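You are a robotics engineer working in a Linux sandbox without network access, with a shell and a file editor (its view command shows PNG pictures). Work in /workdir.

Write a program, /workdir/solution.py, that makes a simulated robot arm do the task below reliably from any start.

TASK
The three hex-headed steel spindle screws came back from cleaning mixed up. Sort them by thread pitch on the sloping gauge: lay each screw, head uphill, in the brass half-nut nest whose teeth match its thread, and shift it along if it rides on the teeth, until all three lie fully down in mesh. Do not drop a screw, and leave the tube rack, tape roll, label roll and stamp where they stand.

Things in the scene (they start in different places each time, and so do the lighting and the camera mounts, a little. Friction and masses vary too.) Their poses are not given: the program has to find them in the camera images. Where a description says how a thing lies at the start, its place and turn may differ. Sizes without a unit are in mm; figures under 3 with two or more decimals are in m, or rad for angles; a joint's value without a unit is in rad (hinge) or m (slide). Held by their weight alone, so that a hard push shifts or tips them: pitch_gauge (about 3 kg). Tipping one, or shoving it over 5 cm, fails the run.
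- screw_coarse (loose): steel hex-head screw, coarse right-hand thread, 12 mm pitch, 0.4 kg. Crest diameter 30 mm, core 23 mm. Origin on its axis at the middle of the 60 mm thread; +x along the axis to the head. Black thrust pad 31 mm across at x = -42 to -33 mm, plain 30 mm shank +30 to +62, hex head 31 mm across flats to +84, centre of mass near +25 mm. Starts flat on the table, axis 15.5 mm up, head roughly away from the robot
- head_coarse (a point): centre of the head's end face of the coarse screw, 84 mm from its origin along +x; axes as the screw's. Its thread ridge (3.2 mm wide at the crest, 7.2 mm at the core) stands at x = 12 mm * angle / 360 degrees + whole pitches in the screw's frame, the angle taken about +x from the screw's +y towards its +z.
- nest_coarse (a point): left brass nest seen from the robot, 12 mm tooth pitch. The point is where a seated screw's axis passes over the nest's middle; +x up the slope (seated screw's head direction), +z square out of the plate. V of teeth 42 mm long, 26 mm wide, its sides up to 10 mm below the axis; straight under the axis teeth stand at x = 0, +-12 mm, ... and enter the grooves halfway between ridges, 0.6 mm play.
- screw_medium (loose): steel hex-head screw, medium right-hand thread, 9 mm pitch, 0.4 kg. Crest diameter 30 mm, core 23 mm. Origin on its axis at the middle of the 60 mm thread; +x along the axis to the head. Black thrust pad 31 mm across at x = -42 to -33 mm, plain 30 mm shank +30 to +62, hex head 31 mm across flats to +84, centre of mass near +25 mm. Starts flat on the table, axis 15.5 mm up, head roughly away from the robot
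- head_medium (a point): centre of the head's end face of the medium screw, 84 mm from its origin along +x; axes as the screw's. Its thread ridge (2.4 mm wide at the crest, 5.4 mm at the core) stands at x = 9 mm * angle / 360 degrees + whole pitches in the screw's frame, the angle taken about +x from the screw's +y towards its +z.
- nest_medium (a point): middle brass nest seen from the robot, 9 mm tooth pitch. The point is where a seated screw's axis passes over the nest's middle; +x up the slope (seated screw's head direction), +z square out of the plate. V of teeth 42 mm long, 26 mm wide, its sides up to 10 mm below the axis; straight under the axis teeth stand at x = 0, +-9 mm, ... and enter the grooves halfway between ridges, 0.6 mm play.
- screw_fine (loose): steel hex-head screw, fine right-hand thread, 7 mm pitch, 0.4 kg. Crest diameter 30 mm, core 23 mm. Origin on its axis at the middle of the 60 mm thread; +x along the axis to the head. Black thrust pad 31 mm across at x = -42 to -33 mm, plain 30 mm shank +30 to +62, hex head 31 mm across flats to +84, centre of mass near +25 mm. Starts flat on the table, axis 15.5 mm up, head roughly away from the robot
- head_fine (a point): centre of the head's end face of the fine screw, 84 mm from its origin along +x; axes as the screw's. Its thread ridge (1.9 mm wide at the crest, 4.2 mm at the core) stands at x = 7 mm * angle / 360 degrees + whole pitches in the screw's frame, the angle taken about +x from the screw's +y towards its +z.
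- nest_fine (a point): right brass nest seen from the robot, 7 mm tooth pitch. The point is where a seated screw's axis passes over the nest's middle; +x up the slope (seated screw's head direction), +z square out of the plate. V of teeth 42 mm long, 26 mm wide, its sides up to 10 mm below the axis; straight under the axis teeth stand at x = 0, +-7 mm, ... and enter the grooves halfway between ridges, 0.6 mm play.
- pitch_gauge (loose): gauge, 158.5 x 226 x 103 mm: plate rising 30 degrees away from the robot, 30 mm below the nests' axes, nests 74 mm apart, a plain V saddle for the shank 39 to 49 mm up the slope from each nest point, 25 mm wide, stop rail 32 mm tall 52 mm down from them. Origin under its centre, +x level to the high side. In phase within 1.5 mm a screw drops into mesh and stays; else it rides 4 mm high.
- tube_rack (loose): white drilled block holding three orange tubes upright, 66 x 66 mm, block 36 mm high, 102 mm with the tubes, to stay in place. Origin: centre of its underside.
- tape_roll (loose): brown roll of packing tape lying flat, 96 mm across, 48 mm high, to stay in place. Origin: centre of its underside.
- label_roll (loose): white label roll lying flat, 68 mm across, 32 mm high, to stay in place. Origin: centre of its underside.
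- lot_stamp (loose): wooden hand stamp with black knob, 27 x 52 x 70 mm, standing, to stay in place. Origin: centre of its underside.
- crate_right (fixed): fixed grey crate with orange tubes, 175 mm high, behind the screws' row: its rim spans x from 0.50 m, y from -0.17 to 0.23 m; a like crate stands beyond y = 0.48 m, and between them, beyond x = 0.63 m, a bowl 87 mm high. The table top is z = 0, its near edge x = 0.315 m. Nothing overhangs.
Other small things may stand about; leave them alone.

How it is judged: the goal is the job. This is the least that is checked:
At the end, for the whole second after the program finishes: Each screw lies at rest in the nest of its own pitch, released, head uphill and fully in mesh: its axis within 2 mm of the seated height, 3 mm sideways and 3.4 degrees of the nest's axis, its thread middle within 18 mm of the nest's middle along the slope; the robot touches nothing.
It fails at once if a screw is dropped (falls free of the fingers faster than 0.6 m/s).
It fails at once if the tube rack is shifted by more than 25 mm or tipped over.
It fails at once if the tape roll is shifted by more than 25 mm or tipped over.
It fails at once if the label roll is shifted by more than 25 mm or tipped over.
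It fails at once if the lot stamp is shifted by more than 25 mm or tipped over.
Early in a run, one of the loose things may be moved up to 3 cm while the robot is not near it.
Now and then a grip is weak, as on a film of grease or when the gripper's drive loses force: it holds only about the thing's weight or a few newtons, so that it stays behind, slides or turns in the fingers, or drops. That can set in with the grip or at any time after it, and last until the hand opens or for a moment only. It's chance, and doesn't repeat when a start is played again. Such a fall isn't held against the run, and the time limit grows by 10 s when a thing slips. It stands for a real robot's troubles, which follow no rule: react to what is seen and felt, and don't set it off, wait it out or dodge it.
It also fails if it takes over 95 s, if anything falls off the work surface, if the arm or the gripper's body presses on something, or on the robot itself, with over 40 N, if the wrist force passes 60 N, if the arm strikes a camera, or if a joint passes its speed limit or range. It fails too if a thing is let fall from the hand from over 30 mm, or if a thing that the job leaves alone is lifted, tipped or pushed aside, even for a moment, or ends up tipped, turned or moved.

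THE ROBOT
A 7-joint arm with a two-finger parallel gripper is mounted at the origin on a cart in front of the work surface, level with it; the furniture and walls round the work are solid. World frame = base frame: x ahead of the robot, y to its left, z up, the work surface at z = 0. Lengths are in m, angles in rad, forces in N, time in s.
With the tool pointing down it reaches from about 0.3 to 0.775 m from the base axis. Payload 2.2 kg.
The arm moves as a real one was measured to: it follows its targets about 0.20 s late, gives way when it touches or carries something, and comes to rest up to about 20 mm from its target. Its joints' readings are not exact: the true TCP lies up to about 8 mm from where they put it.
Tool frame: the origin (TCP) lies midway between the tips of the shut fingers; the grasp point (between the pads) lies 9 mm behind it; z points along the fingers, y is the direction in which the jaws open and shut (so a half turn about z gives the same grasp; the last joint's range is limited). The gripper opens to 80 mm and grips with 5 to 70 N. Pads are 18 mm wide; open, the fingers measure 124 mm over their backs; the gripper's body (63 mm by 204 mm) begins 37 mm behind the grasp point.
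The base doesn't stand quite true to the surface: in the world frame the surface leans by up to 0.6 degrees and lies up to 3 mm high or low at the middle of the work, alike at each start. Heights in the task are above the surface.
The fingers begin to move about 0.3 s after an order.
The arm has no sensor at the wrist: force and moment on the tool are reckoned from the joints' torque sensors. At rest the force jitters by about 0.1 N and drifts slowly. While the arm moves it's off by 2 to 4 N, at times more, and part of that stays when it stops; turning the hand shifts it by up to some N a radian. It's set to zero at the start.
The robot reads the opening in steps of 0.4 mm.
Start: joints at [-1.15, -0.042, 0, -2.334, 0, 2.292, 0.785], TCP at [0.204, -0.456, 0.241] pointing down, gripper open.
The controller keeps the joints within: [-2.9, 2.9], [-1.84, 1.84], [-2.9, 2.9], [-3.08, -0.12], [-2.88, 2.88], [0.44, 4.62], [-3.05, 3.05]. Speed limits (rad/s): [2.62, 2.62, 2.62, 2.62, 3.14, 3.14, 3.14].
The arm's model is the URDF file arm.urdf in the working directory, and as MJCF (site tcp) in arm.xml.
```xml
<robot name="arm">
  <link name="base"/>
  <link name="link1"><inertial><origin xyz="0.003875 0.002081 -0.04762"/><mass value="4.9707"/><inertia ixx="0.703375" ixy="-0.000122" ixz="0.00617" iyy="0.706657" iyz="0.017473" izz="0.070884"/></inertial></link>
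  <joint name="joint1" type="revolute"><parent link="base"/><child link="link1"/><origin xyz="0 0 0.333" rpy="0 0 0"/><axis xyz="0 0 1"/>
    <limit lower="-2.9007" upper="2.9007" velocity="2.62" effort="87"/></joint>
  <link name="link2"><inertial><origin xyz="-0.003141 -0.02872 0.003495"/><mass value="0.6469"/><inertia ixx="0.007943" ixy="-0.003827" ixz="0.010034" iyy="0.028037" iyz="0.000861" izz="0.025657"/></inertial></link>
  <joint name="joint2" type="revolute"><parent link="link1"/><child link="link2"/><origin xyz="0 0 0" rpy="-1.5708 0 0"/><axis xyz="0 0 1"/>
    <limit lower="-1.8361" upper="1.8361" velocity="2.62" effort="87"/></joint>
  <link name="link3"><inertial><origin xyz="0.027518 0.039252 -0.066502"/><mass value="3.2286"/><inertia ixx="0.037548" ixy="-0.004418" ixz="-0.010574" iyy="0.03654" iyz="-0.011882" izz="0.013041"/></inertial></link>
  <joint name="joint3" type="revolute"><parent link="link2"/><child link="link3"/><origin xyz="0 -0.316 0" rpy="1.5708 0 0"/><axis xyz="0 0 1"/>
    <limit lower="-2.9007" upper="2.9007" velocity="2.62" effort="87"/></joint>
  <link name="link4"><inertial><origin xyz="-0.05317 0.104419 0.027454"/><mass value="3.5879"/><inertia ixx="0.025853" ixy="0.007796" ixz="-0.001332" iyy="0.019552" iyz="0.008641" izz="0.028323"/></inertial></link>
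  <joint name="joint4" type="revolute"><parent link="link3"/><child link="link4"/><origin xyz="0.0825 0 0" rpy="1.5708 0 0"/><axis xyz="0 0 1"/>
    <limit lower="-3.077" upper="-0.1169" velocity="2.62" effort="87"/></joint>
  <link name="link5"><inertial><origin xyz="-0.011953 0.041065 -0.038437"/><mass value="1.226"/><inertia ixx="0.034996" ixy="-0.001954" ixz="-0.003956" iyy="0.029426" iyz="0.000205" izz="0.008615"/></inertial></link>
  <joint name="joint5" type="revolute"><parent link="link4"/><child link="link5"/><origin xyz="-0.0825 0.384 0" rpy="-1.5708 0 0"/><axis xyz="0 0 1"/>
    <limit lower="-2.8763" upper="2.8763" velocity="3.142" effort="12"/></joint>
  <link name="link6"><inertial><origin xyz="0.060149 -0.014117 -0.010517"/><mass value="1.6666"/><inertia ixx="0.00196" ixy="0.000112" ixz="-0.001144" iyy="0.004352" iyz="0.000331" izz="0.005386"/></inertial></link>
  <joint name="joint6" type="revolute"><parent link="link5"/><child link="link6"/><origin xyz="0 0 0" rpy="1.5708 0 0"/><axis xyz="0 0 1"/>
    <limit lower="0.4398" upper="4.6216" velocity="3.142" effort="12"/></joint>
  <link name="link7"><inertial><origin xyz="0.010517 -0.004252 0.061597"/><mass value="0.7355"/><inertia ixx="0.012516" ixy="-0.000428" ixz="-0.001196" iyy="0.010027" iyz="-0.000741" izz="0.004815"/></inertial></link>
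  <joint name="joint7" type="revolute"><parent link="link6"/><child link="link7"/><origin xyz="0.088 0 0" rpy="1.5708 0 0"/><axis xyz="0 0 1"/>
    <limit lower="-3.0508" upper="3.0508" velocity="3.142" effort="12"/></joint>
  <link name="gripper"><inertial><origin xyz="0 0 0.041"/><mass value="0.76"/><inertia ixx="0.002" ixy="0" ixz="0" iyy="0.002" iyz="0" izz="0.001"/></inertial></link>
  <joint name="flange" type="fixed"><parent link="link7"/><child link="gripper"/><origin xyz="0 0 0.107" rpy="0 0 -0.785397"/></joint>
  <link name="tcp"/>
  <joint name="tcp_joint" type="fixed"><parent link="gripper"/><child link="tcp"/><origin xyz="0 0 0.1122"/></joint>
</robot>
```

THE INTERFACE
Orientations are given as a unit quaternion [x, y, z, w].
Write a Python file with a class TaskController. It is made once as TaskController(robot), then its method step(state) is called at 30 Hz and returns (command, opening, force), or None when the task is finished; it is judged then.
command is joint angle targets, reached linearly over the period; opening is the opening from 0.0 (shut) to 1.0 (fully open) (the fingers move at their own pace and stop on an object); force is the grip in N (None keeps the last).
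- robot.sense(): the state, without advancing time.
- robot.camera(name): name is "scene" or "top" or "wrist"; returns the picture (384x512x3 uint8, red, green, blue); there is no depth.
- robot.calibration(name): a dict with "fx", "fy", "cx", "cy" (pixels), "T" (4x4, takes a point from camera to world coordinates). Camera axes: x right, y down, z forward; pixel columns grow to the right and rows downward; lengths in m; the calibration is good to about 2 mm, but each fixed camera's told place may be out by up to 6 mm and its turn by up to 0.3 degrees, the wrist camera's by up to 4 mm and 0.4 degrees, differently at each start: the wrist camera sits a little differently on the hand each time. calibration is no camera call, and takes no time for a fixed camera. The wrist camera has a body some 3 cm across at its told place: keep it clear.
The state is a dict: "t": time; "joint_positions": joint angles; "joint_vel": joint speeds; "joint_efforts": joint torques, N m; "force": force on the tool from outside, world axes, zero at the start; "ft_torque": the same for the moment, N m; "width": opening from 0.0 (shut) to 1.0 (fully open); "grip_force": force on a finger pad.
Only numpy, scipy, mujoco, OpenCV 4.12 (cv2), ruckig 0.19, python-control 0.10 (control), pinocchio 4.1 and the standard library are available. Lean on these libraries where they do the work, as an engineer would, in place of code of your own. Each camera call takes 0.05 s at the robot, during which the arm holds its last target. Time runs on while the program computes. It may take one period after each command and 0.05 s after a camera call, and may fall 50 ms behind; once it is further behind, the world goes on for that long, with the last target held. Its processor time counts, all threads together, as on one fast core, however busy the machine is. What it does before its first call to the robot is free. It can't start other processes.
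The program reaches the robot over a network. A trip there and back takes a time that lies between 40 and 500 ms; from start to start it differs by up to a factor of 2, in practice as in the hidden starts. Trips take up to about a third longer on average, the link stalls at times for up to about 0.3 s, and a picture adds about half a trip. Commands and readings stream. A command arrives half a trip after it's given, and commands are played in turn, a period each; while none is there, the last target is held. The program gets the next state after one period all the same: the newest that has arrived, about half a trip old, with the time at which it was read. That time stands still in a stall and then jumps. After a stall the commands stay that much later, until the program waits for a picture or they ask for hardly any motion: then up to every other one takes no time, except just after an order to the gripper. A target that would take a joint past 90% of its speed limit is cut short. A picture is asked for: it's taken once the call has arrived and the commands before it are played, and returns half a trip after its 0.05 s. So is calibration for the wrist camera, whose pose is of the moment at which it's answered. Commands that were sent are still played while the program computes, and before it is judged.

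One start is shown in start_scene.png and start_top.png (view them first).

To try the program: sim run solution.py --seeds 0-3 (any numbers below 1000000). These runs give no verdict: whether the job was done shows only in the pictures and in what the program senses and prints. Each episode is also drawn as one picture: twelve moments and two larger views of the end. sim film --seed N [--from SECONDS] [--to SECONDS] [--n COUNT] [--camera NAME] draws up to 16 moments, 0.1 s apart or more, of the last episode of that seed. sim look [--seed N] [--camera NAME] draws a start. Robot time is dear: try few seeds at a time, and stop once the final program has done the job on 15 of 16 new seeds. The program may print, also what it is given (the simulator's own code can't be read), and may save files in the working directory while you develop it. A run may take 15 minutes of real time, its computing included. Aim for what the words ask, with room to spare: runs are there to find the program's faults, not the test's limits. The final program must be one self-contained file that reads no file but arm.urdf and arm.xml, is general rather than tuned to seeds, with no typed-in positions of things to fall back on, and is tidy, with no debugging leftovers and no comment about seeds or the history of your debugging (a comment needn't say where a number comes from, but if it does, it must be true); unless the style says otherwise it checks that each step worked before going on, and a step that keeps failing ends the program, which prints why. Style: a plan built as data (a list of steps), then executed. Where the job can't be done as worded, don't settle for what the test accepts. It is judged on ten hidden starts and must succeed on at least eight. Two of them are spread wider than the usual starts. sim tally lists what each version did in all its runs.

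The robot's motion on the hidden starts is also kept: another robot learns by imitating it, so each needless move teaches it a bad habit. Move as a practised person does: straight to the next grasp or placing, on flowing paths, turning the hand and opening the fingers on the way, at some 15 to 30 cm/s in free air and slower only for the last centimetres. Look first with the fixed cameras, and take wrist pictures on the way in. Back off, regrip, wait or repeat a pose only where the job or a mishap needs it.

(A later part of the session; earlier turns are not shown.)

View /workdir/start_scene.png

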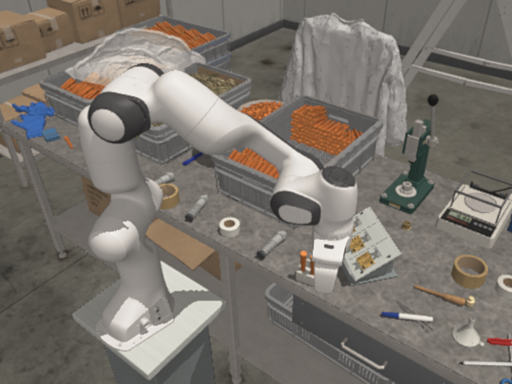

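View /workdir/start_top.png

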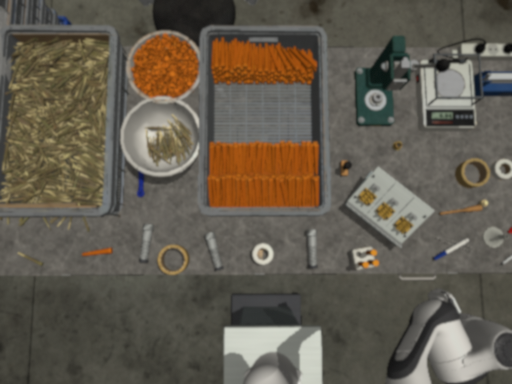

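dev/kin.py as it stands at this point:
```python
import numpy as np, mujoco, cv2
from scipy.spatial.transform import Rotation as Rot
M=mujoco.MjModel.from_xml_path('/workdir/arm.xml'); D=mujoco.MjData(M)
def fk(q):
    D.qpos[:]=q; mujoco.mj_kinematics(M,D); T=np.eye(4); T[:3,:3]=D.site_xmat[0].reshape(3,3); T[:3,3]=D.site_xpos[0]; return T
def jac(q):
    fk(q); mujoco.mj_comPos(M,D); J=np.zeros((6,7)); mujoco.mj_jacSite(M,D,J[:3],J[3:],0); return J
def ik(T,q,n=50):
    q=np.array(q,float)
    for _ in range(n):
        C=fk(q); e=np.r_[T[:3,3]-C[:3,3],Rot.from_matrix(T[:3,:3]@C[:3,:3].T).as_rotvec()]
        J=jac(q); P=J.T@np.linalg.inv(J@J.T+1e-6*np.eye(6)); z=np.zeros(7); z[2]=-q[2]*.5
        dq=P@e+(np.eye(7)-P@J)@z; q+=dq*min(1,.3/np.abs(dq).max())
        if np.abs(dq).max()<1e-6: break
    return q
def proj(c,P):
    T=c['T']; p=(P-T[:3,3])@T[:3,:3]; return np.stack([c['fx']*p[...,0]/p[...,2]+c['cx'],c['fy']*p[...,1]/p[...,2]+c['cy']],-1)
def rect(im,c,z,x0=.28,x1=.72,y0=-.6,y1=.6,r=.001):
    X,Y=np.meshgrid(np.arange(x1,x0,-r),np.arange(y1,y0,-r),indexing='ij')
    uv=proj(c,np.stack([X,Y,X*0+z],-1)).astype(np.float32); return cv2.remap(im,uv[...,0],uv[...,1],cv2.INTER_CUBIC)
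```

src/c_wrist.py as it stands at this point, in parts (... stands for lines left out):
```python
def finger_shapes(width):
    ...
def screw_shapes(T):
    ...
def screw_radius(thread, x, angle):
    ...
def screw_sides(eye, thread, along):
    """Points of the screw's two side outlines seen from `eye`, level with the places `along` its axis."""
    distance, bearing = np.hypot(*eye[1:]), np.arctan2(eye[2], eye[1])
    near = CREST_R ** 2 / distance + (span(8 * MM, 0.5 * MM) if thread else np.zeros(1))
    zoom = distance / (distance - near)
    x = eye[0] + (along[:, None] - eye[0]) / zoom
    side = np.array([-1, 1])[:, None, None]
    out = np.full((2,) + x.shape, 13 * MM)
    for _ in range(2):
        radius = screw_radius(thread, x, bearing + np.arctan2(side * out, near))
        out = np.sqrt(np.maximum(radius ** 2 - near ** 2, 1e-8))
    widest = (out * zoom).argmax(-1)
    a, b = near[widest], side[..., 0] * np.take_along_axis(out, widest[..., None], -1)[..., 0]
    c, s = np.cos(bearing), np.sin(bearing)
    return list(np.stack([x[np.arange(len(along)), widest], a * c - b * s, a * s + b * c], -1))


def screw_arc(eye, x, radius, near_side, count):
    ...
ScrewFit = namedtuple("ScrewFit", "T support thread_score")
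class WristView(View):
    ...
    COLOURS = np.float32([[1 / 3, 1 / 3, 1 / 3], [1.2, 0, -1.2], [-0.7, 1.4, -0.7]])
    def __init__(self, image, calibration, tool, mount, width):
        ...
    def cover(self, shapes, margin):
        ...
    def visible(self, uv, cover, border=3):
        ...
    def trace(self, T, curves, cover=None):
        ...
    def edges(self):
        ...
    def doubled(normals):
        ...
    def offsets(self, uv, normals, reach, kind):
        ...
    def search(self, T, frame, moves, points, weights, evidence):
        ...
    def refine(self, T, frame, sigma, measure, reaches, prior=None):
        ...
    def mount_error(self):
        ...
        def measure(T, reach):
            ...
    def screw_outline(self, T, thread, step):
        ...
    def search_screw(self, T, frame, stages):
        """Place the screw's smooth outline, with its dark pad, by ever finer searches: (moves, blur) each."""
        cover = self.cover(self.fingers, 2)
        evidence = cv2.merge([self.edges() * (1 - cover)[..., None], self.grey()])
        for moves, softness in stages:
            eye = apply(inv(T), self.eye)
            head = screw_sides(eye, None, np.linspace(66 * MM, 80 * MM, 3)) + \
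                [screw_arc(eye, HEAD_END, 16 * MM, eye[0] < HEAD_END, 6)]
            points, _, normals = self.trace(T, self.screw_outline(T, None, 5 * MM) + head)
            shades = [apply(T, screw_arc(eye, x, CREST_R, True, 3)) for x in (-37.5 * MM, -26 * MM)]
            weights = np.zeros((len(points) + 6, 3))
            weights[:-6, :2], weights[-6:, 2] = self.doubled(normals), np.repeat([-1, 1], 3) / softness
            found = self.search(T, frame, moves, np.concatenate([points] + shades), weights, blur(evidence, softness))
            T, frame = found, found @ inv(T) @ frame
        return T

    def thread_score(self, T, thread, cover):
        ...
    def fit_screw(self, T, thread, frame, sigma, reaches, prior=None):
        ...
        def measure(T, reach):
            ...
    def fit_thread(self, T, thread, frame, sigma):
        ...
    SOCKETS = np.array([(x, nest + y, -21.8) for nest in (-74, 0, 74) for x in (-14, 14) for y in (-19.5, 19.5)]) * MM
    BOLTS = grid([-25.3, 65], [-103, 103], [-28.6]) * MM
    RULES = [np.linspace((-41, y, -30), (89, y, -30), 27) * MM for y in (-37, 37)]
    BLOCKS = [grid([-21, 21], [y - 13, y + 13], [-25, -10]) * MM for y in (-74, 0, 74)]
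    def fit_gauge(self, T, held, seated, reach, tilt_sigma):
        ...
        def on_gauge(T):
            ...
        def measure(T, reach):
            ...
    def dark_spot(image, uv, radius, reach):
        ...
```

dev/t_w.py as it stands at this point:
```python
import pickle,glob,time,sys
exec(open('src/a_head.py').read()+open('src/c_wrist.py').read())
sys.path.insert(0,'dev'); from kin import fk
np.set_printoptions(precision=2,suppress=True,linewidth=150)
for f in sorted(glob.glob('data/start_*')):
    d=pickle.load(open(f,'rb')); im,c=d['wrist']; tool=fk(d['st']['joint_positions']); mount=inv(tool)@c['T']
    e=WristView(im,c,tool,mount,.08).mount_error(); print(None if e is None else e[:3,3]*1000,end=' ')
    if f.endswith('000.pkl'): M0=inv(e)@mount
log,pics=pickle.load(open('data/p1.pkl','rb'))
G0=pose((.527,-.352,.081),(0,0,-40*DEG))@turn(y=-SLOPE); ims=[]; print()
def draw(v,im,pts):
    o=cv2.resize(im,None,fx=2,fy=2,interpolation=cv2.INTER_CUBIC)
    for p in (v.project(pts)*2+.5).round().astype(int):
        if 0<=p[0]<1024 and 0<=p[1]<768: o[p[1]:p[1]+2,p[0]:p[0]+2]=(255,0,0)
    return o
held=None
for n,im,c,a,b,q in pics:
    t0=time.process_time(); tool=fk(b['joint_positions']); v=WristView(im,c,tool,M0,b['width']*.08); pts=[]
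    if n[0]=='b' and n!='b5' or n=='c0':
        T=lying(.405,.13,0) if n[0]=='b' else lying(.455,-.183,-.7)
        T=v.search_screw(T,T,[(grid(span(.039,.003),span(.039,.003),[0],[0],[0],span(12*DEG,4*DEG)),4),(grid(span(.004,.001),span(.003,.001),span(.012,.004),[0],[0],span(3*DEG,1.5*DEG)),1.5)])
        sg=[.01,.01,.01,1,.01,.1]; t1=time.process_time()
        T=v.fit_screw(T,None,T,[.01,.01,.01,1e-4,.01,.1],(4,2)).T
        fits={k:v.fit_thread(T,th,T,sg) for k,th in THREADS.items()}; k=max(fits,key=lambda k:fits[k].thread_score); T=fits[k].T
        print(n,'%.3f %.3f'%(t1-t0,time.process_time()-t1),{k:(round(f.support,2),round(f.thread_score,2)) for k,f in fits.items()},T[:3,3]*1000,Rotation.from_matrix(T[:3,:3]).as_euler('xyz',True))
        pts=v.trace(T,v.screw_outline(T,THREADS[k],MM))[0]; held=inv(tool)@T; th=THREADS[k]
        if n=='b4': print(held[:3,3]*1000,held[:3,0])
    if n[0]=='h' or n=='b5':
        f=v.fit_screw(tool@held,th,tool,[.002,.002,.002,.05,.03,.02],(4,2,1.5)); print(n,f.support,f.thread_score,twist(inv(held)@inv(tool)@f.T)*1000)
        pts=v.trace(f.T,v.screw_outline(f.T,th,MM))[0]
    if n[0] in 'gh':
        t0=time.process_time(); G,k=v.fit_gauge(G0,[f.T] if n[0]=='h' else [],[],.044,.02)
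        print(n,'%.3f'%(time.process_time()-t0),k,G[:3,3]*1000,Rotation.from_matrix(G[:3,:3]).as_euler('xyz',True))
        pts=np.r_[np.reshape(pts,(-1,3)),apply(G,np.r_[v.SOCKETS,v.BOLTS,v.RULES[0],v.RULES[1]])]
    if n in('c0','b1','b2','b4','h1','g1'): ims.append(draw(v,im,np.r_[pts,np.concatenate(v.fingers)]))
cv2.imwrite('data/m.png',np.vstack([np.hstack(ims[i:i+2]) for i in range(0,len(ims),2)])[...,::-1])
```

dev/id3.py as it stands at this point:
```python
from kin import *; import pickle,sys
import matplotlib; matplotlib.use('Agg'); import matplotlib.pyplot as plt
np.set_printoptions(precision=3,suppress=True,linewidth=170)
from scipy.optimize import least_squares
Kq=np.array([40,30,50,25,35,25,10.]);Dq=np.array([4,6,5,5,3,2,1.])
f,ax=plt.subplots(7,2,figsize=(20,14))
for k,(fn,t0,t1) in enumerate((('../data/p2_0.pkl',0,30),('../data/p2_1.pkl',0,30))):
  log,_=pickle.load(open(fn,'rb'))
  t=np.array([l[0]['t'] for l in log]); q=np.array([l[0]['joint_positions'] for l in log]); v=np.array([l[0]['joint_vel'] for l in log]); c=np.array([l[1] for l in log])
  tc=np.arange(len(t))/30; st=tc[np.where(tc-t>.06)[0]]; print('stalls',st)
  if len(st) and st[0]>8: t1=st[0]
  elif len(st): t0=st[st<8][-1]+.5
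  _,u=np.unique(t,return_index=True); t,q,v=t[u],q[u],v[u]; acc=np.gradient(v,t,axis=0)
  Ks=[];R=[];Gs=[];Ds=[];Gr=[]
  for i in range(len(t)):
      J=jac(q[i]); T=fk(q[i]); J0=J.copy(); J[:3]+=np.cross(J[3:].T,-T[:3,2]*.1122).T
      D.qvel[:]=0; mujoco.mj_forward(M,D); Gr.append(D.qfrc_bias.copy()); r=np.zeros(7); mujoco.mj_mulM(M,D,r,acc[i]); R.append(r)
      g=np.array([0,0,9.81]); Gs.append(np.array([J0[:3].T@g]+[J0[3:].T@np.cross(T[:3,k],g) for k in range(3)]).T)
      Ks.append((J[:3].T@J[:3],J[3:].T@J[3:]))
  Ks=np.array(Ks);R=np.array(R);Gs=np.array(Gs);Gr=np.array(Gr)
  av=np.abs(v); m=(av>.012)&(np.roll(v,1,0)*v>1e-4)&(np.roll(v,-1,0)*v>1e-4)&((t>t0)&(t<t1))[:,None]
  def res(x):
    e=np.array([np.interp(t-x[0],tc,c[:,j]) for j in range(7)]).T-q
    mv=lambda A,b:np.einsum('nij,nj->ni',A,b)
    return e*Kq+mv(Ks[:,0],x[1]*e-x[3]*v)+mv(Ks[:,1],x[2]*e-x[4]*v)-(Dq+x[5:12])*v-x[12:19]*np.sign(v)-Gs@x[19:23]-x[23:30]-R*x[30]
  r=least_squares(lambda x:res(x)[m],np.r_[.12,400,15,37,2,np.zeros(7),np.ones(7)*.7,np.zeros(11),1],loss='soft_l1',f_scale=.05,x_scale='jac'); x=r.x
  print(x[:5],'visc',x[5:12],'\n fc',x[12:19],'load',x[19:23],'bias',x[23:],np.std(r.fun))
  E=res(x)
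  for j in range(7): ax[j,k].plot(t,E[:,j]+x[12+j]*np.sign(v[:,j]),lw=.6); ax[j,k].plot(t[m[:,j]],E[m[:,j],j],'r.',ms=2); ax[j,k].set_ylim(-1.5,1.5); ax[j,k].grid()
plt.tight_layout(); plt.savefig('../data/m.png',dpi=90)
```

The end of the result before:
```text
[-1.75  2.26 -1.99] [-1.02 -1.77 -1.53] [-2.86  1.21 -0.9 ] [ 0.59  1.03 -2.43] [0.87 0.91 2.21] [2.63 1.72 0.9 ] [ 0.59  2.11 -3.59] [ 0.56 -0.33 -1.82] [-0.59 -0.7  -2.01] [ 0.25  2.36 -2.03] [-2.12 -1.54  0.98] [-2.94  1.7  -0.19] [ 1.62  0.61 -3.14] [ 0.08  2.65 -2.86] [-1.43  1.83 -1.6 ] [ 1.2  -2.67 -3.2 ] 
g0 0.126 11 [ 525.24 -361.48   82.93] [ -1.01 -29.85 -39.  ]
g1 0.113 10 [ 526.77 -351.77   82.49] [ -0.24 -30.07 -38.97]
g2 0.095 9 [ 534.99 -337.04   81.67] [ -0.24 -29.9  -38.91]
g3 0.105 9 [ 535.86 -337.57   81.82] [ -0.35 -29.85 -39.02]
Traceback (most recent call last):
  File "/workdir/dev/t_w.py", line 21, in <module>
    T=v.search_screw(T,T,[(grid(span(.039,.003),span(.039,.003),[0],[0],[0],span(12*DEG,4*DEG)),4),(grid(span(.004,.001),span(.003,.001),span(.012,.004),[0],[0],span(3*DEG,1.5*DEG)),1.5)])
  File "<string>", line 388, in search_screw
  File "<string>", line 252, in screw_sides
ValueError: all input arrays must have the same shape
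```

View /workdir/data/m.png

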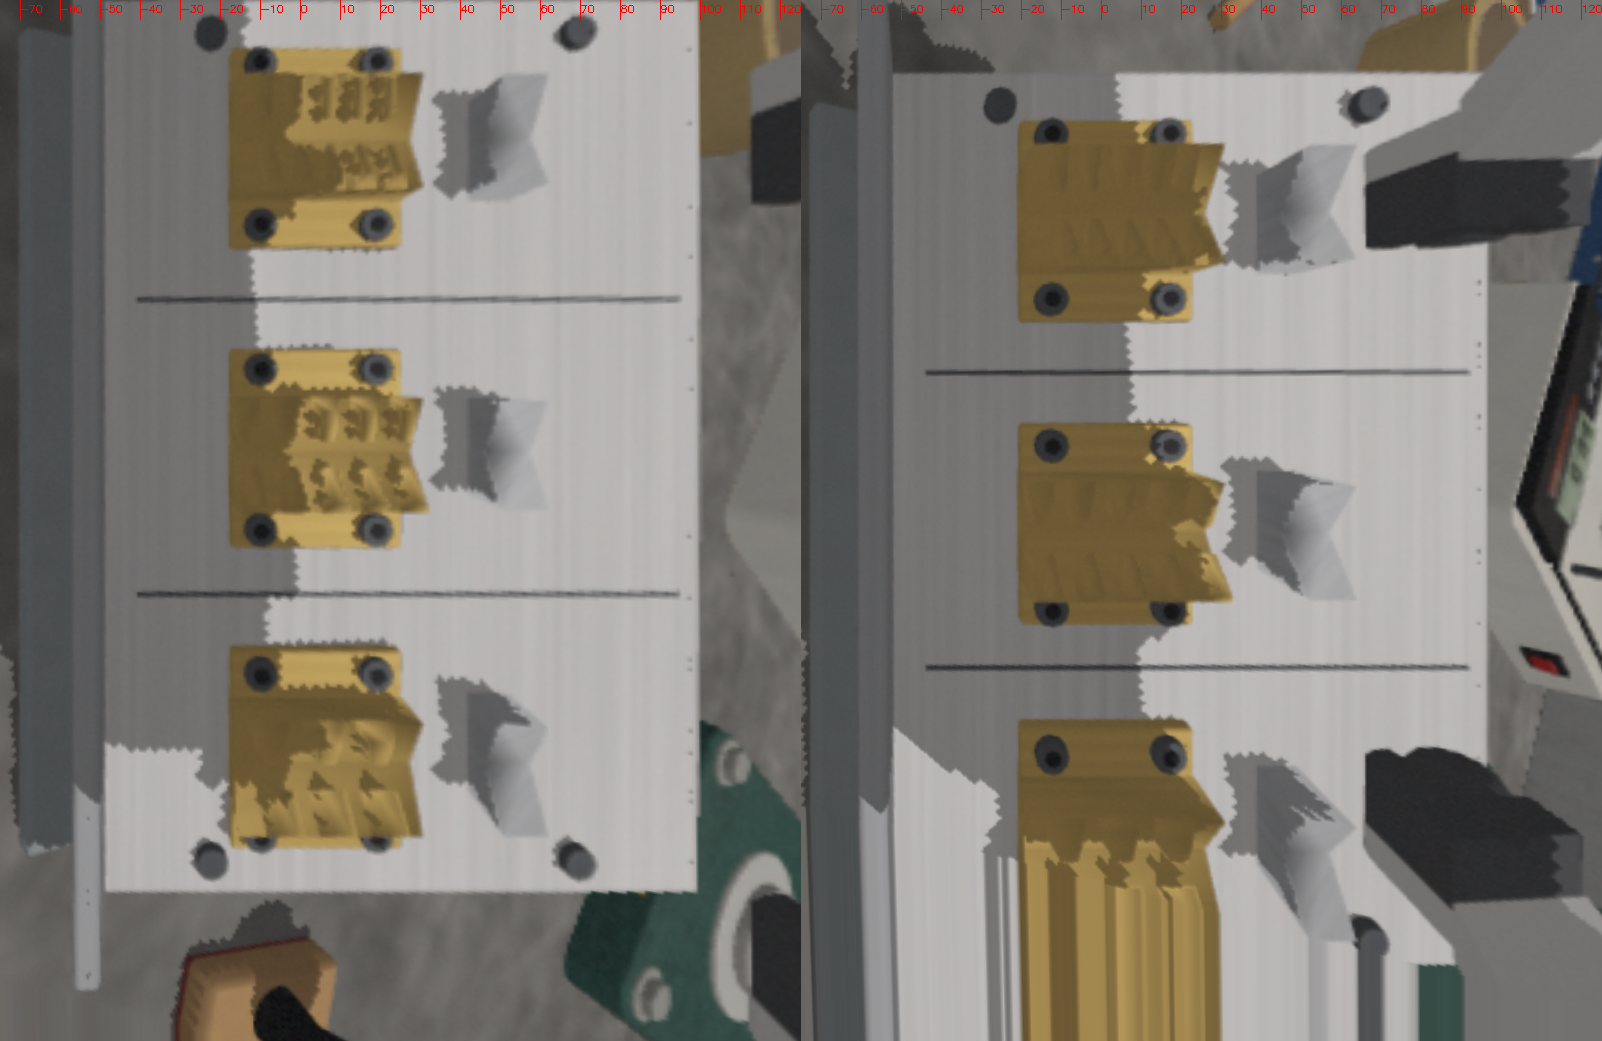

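```bash
cd /workdir; sed -i 's/out = np.sqrt(np.maximum(radius \*\* 2 - near \*\* 2, 1e-8))/out[:] = np.sqrt(np.maximum(radius ** 2 - near ** 2, 1e-8))/' src/c_wrist.py; python3 dev/t_w.py
```

View /workdir/data/m.png

```text
[-1.75  2.26 -1.99] [-1.02 -1.77 -1.53] [-2.86  1.21 -0.9 ] [ 0.59  1.03 -2.43] [0.87 0.91 2.21] [2.63 1.72 0.9 ] [ 0.59  2.11 -3.59] [ 0.56 -0.33 -1.82] [-0.59 -0.7  -2.01] [ 0.25  2.36 -2.03] [-2.12 -1.54  0.98] [-2.94  1.7  -0.19] [ 1.62  0.61 -3.14] [ 0.08  2.65 -2.86] [-1.43  1.83 -1.6 ] [ 1.2  -2.67 -3.2 ] 
g0 0.089 11 [ 525.24 -361.48   82.93] [ -1.01 -29.85 -39.  ]
g1 0.113 10 [ 526.77 -351.77   82.49] [ -0.24 -30.07 -38.97]
g2 0.095 9 [ 534.99 -337.04   81.67] [ -0.24 -29.9  -38.91]
g3 0.081 9 [ 535.86 -337.57   81.82] [ -0.35 -29.85 -39.02]
c0 0.062 0.127 {'coarse': (np.float64(0.81), np.float64(0.3)), 'medium': (np.float64(0.84), np.float64(0.4)), 'fine': (np.float64(0.98), np.float64(0.66))} [ 463.95 -191.17   10.12] [-64.76  -0.95 -39.54]
b0 0.050 0.141 {'coarse': (np.float64(0.98), np.float64(0.77)), 'medium': (np.float64(0.76), np.float64(0.32)), 'fine': (np.float64(0.79), np.float64(0.33))} [406.51 130.33  14.9 ] [-20.98  -1.36   0.14]
b1 0.062 0.134 {'coarse': (np.float64(0.98), np.float64(0.9)), 'medium': (np.float64(0.8), np.float64(0.48)), 'fine': (np.float64(0.78), np.float64(0.46))} [403.58 132.    16.66] [-16.49  -1.56   0.11]
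b2 0.064 0.142 {'coarse': (np.float64(0.95), np.float64(0.93)), 'medium': (np.float64(0.76), np.float64(0.49)), 'fine': (np.float64(0.75), np.float64(0.48))} [401.94 132.32  17.53] [-3.3  -1.53  0.13]
b3 0.064 0.144 {'coarse': (np.float64(0.95), np.float64(0.91)), 'medium': (np.float64(0.72), np.float64(0.52)), 'fine': (np.float64(0.73), np.float64(0.52))} [400.28 132.4   17.66] [-4.59 -1.28 -0.08]
b4 0.063 0.132 {'coarse': (np.float64(0.5), np.float64(0.43)), 'medium': (np.float64(0.35), np.float64(0.26)), 'fine': (np.float64(0.33), np.float64(0.22))} [370.02 130.67  17.67] [177.06  -0.14  -1.25]
[ 62.62   2.16 -16.84] [-0.99 -0.03  0.16]
b5 0.5194805194805194 0.37750730716042213 [ 0.03 -0.09  0.56 -8.56  9.2   3.16]
h0 0.4838709677419355 0.24829498391117916 [  0.15   0.2   -0.3   -3.72 -17.79  -6.11]
h0 0.094 5 [ 537.07 -340.64   84.21] [ -1.04 -30.81 -39.  ]
h1 0.4645161290322581 0.3492607629923638 [  0.07   0.21  -0.34  -8.59 -18.11  -4.77]
h1 0.087 5 [ 536.59 -339.46   84.09] [ -0.57 -30.44 -38.95]
h2 0.4768211920529801 0.3803060000981544 [  0.12  -0.03  -2.48   9.67 -16.81   4.87]
h2 0.080 4 [ 536.47 -339.06   83.9 ] [ -0.61 -30.5  -38.89]
```

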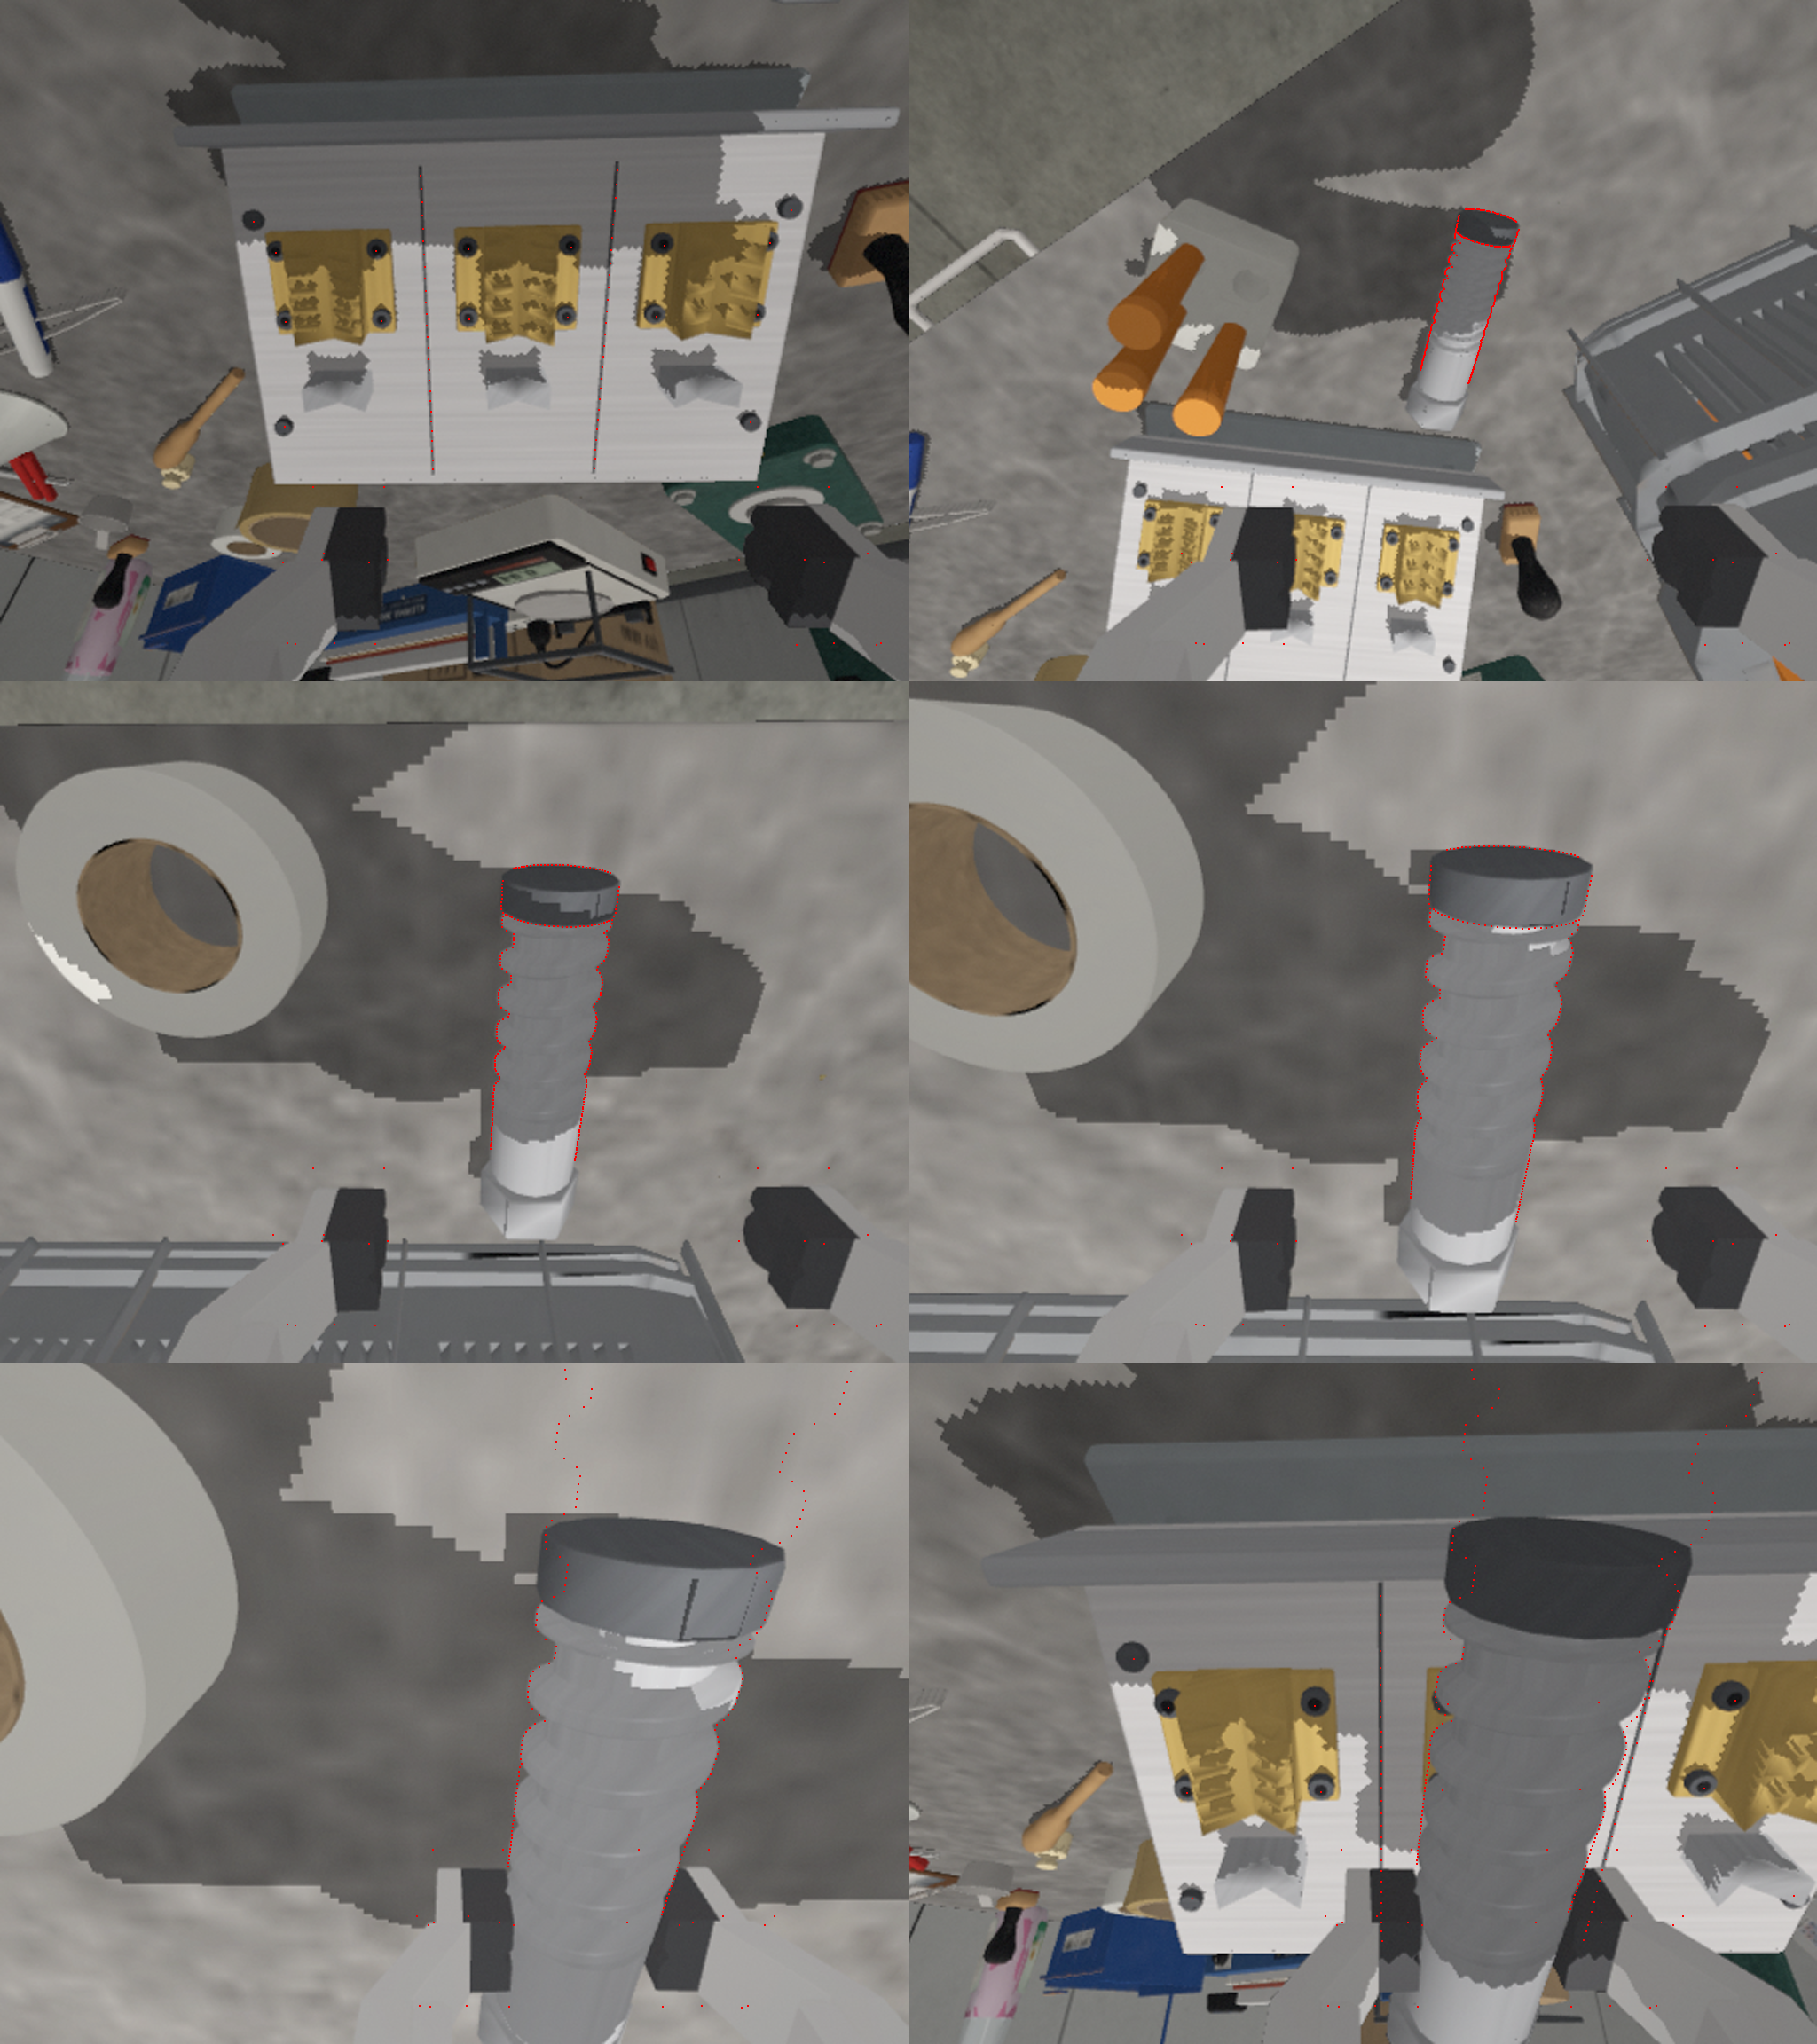

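```bash
cd /workdir; python3 - <<'E'
s=open('src/c_wrist.py').read()
s=s.replace("ever finer searches: (moves, blur) each.","ever finer searches: (moves, their spacing) each.")
s=s.replace("""        for moves, softness in stages:
            eye = apply(inv(T), self.eye)
""","""        for moves, spacing in stages:
            eye = apply(inv(T), self.eye)
            softness = 0.6 * spacing * self.K[0, 0] / np.linalg.norm(eye)
""")
s=s.replace("np.repeat([-1, 1], 3) / softness","np.repeat([-1, 1], 3) / max(softness, 2)")
open('src/c_wrist.py','w').write(s)
s=open('dev/t_w.py').read()
s=s.replace("4*DEG)),4)","4*DEG)),.003)").replace("1.5*DEG)),1.5)","1.5*DEG)),.001)").replace("if n[0] in 'gh'","if n[0] in 'ghc'").replace("round(f.support,2),round(f.thread_score,2)","round(float(f.support),2),round(float(f.thread_score),2)")
open('dev/t_w.py','w').write(s)
E
python3 dev/t_w.py | tail -n +2
cat > dev/id4.py <<'E'
import sys; sys.path.insert(0,'dev')
from kin import *; import pickle
np.set_printoptions(precision=3,suppress=True,linewidth=170)
from scipy.optimize import least_squares
Kq=np.array([40,30,50,25,35,25,10.])
S=[]
for fn,t1 in (('data/p2_0.pkl',30),('data/p2_1.pkl',19)):
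  log,_=pickle.load(open(fn,'rb'))
  t=np.array([l[0]['t'] for l in log]); q=np.array([l[0]['joint_positions'] for l in log]); v=np.array([l[0]['joint_vel'] for l in log]); c=np.array([l[1] for l in log])
  tc=np.arange(len(t))/30
  _,u=np.unique(t,return_index=True); t,q,v=t[u],q[u],v[u]; acc=np.gradient(v,t,axis=0)
  Ks=[];R=[];Gs=[];Co=[]
  for i in range(len(t)):
      J=jac(q[i]); T=fk(q[i]); J0=J.copy(); J[:3]+=np.cross(J[3:].T,-T[:3,2]*.1122).T
      G=[]
      for g in np.eye(3)*9.81:
          M.opt.gravity[:]=-g; D.qvel[:]=0; mujoco.mj_forward(M,D); G.append(D.qfrc_bias.copy())
      M.opt.gravity[:]=0; D.qvel[:]=v[i]; mujoco.mj_forward(M,D); Co.append(D.qfrc_bias.copy())
      r=np.zeros(7); mujoco.mj_mulM(M,D,r,acc[i]); R.append(r)
      g=np.array([0,0,9.81]); Gs.append(np.array([J0[:3].T@g]+[J0[3:].T@np.cross(T[:3,k],g) for k in range(3)]+G).T)
      Ks.append((J[:3].T@J[:3],J[3:].T@J[3:]))
  m=(np.abs(v)>.012)&(np.roll(v,1,0)*v>1e-4)&(np.roll(v,-1,0)*v>1e-4)&((t<t1)&(t>.3))[:,None]&(np.abs(v).max(1)<1.6)[:,None]
  S.append((t,q,v,c,tc,np.array(Ks),np.array(R),np.array(Gs),np.array(Co),m))
mv=lambda A,b:np.einsum('nij,nj->ni',A,b)
def res(x,s):
    t,q,v,c,tc,Ks,R,Gs,Co,m=s
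    e=np.array([np.interp(t-x[0],tc,c[:,j]) for j in range(7)]).T-q
    return (e*Kq+mv(Ks[:,0],x[1]*e-x[3]*v)+mv(Ks[:,1],x[2]*e-x[4]*v)-x[5:12]*v-x[12:19]*np.sign(v)-Gs@x[19:26]-x[26:33]-R*x[33]-Co*x[34])[m]
x0=np.r_[.12,400,15,37,2,[4,6,5,5,3,2,1],np.ones(7)*.7,np.zeros(14),1,0]
for fixed in ([],list(range(26,33)),[1,2]+list(range(26,33)),[1,2,23,24,25]):
  free=[i for i in range(35) if i not in fixed]
  def full(y): x=x0.copy(); x[free]=y; return x
  r=least_squares(lambda y:np.concatenate([res(full(y),s) for s in S]),x0[free],loss='soft_l1',f_scale=.05,x_scale='jac'); x=full(r.x)
  print(x[:5],'D',x[5:12],'\n fc',x[12:19],'load',x[19:23],'grav',x[23:26]*100,'bias',x[26:],np.std(r.fun))
E
python3 dev/id4.py
```

```text
g0 0.080 11 [ 525.24 -361.48   82.93] [ -1.01 -29.85 -39.  ]
g1 0.082 10 [ 526.77 -351.77   82.49] [ -0.24 -30.07 -38.97]
g2 0.095 9 [ 534.99 -337.04   81.67] [ -0.24 -29.9  -38.91]
g3 0.081 9 [ 535.86 -337.57   81.82] [ -0.35 -29.85 -39.02]
c0 0.062 0.114 {'coarse': (0.82, 0.3), 'medium': (0.84, 0.4), 'fine': (0.98, 0.66)} [ 463.94 -191.17   10.15] [-64.53  -0.95 -39.54]
c0 0.066 5 [ 538.39 -343.42   84.56] [ -0.57 -30.07 -38.86]
b0 0.049 0.113 {'coarse': (0.98, 0.77), 'medium': (0.8, 0.32), 'fine': (0.79, 0.33)} [406.51 130.33  14.91] [-21.01  -1.36   0.14]
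b1 0.049 0.127 {'coarse': (0.98, 0.9), 'medium': (0.8, 0.48), 'fine': (0.78, 0.46)} [403.58 132.    16.66] [-16.49  -1.56   0.11]
b2 0.077 0.128 {'coarse': (0.95, 0.93), 'medium': (0.76, 0.49), 'fine': (0.75, 0.48)} [401.94 132.32  17.53] [-3.3  -1.53  0.13]
b3 0.064 0.127 {'coarse': (0.95, 0.91), 'medium': (0.72, 0.52), 'fine': (0.73, 0.52)} [400.28 132.4   17.66] [-4.59 -1.28 -0.08]
b4 0.064 0.112 {'coarse': (0.92, 0.93), 'medium': (0.68, 0.47), 'fine': (0.69, 0.47)} [399.98 129.96  17.85] [-3.54 -1.41 -1.75]
[ 33.01   1.35 -12.26] [-0.99 -0.03  0.13]
b5 0.9459459459459459 0.8183671434736444 [ 0.   -0.02 -0.21 -7.29 -7.52  0.24]
h0 0.9135135135135135 0.7919624113790747 [-0.02  0.04 -0.37  0.73 -5.36 -0.27]
h0 0.097 5 [ 537.07 -340.64   84.21] [ -1.04 -30.81 -39.  ]
h1 0.9297297297297298 0.8645580326627665 [-0.01  0.04 -0.4  -2.12 -5.8  -1.54]
h1 0.067 5 [ 536.59 -339.46   84.09] [ -0.57 -30.44 -38.95]
h2 0.8 0.8512038211836529 [ 0.15 -0.04  1.57 -2.77 47.06  3.9 ]
h2 0.082 4 [ 536.47 -339.06   83.9 ] [ -0.61 -30.5  -38.89]
[  0.129 369.31   13.876  31.359   1.76 ] D [5.137 7.055 5.706 6.108 3.315 2.368 1.246] 
 fc [0.781 0.936 0.718 0.755 0.815 0.604 0.35 ] load [ 0.326  0.003 -0.002  0.019] grav [-0.903  0.402  0.011] bias [-0.1    0.149  0.017  0.141  0.041  0.102 -0.016  0.877  0.967] 0.047757950874662
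[  0.129 343.818  13.403  29.113   1.689] D [5.074 6.888 5.347 6.197 3.328 2.385 1.286] 
 fc [0.734 0.892 0.711 0.697 0.81  0.599 0.336] load [0.415 0.002 0.002 0.009] grav [-0.456  0.05  -2.194] bias [0.    0.    0.    0.    0.    0.    0.    0.828 0.817] 0.07069052531387549
[  0.128 400.     15.     35.238   1.915] D [5.024 6.957 5.428 6.109 3.354 2.385 1.284] 
 fc [0.798 0.989 0.752 0.791 0.825 0.617 0.361] load [0.449 0.001 0.002 0.01 ] grav [-0.427 -0.011 -1.998] bias [0.    0.    0.    0.    0.    0.    0.    0.934 0.864] 0.07651136321555943
[  0.129 400.     15.     34.785   1.882] D [5.177 7.095 5.394 6.051 3.331 2.376 1.276] 
 fc [0.809 0.987 0.754 0.805 0.827 0.616 0.365] load [ 0.473  0.002 -0.008 -0.008] grav [0. 0. 0.] bias [-0.126  0.515 -0.001 -0.435  0.077  0.004  0.003  0.907  1.014] 0.07106196141346767
```

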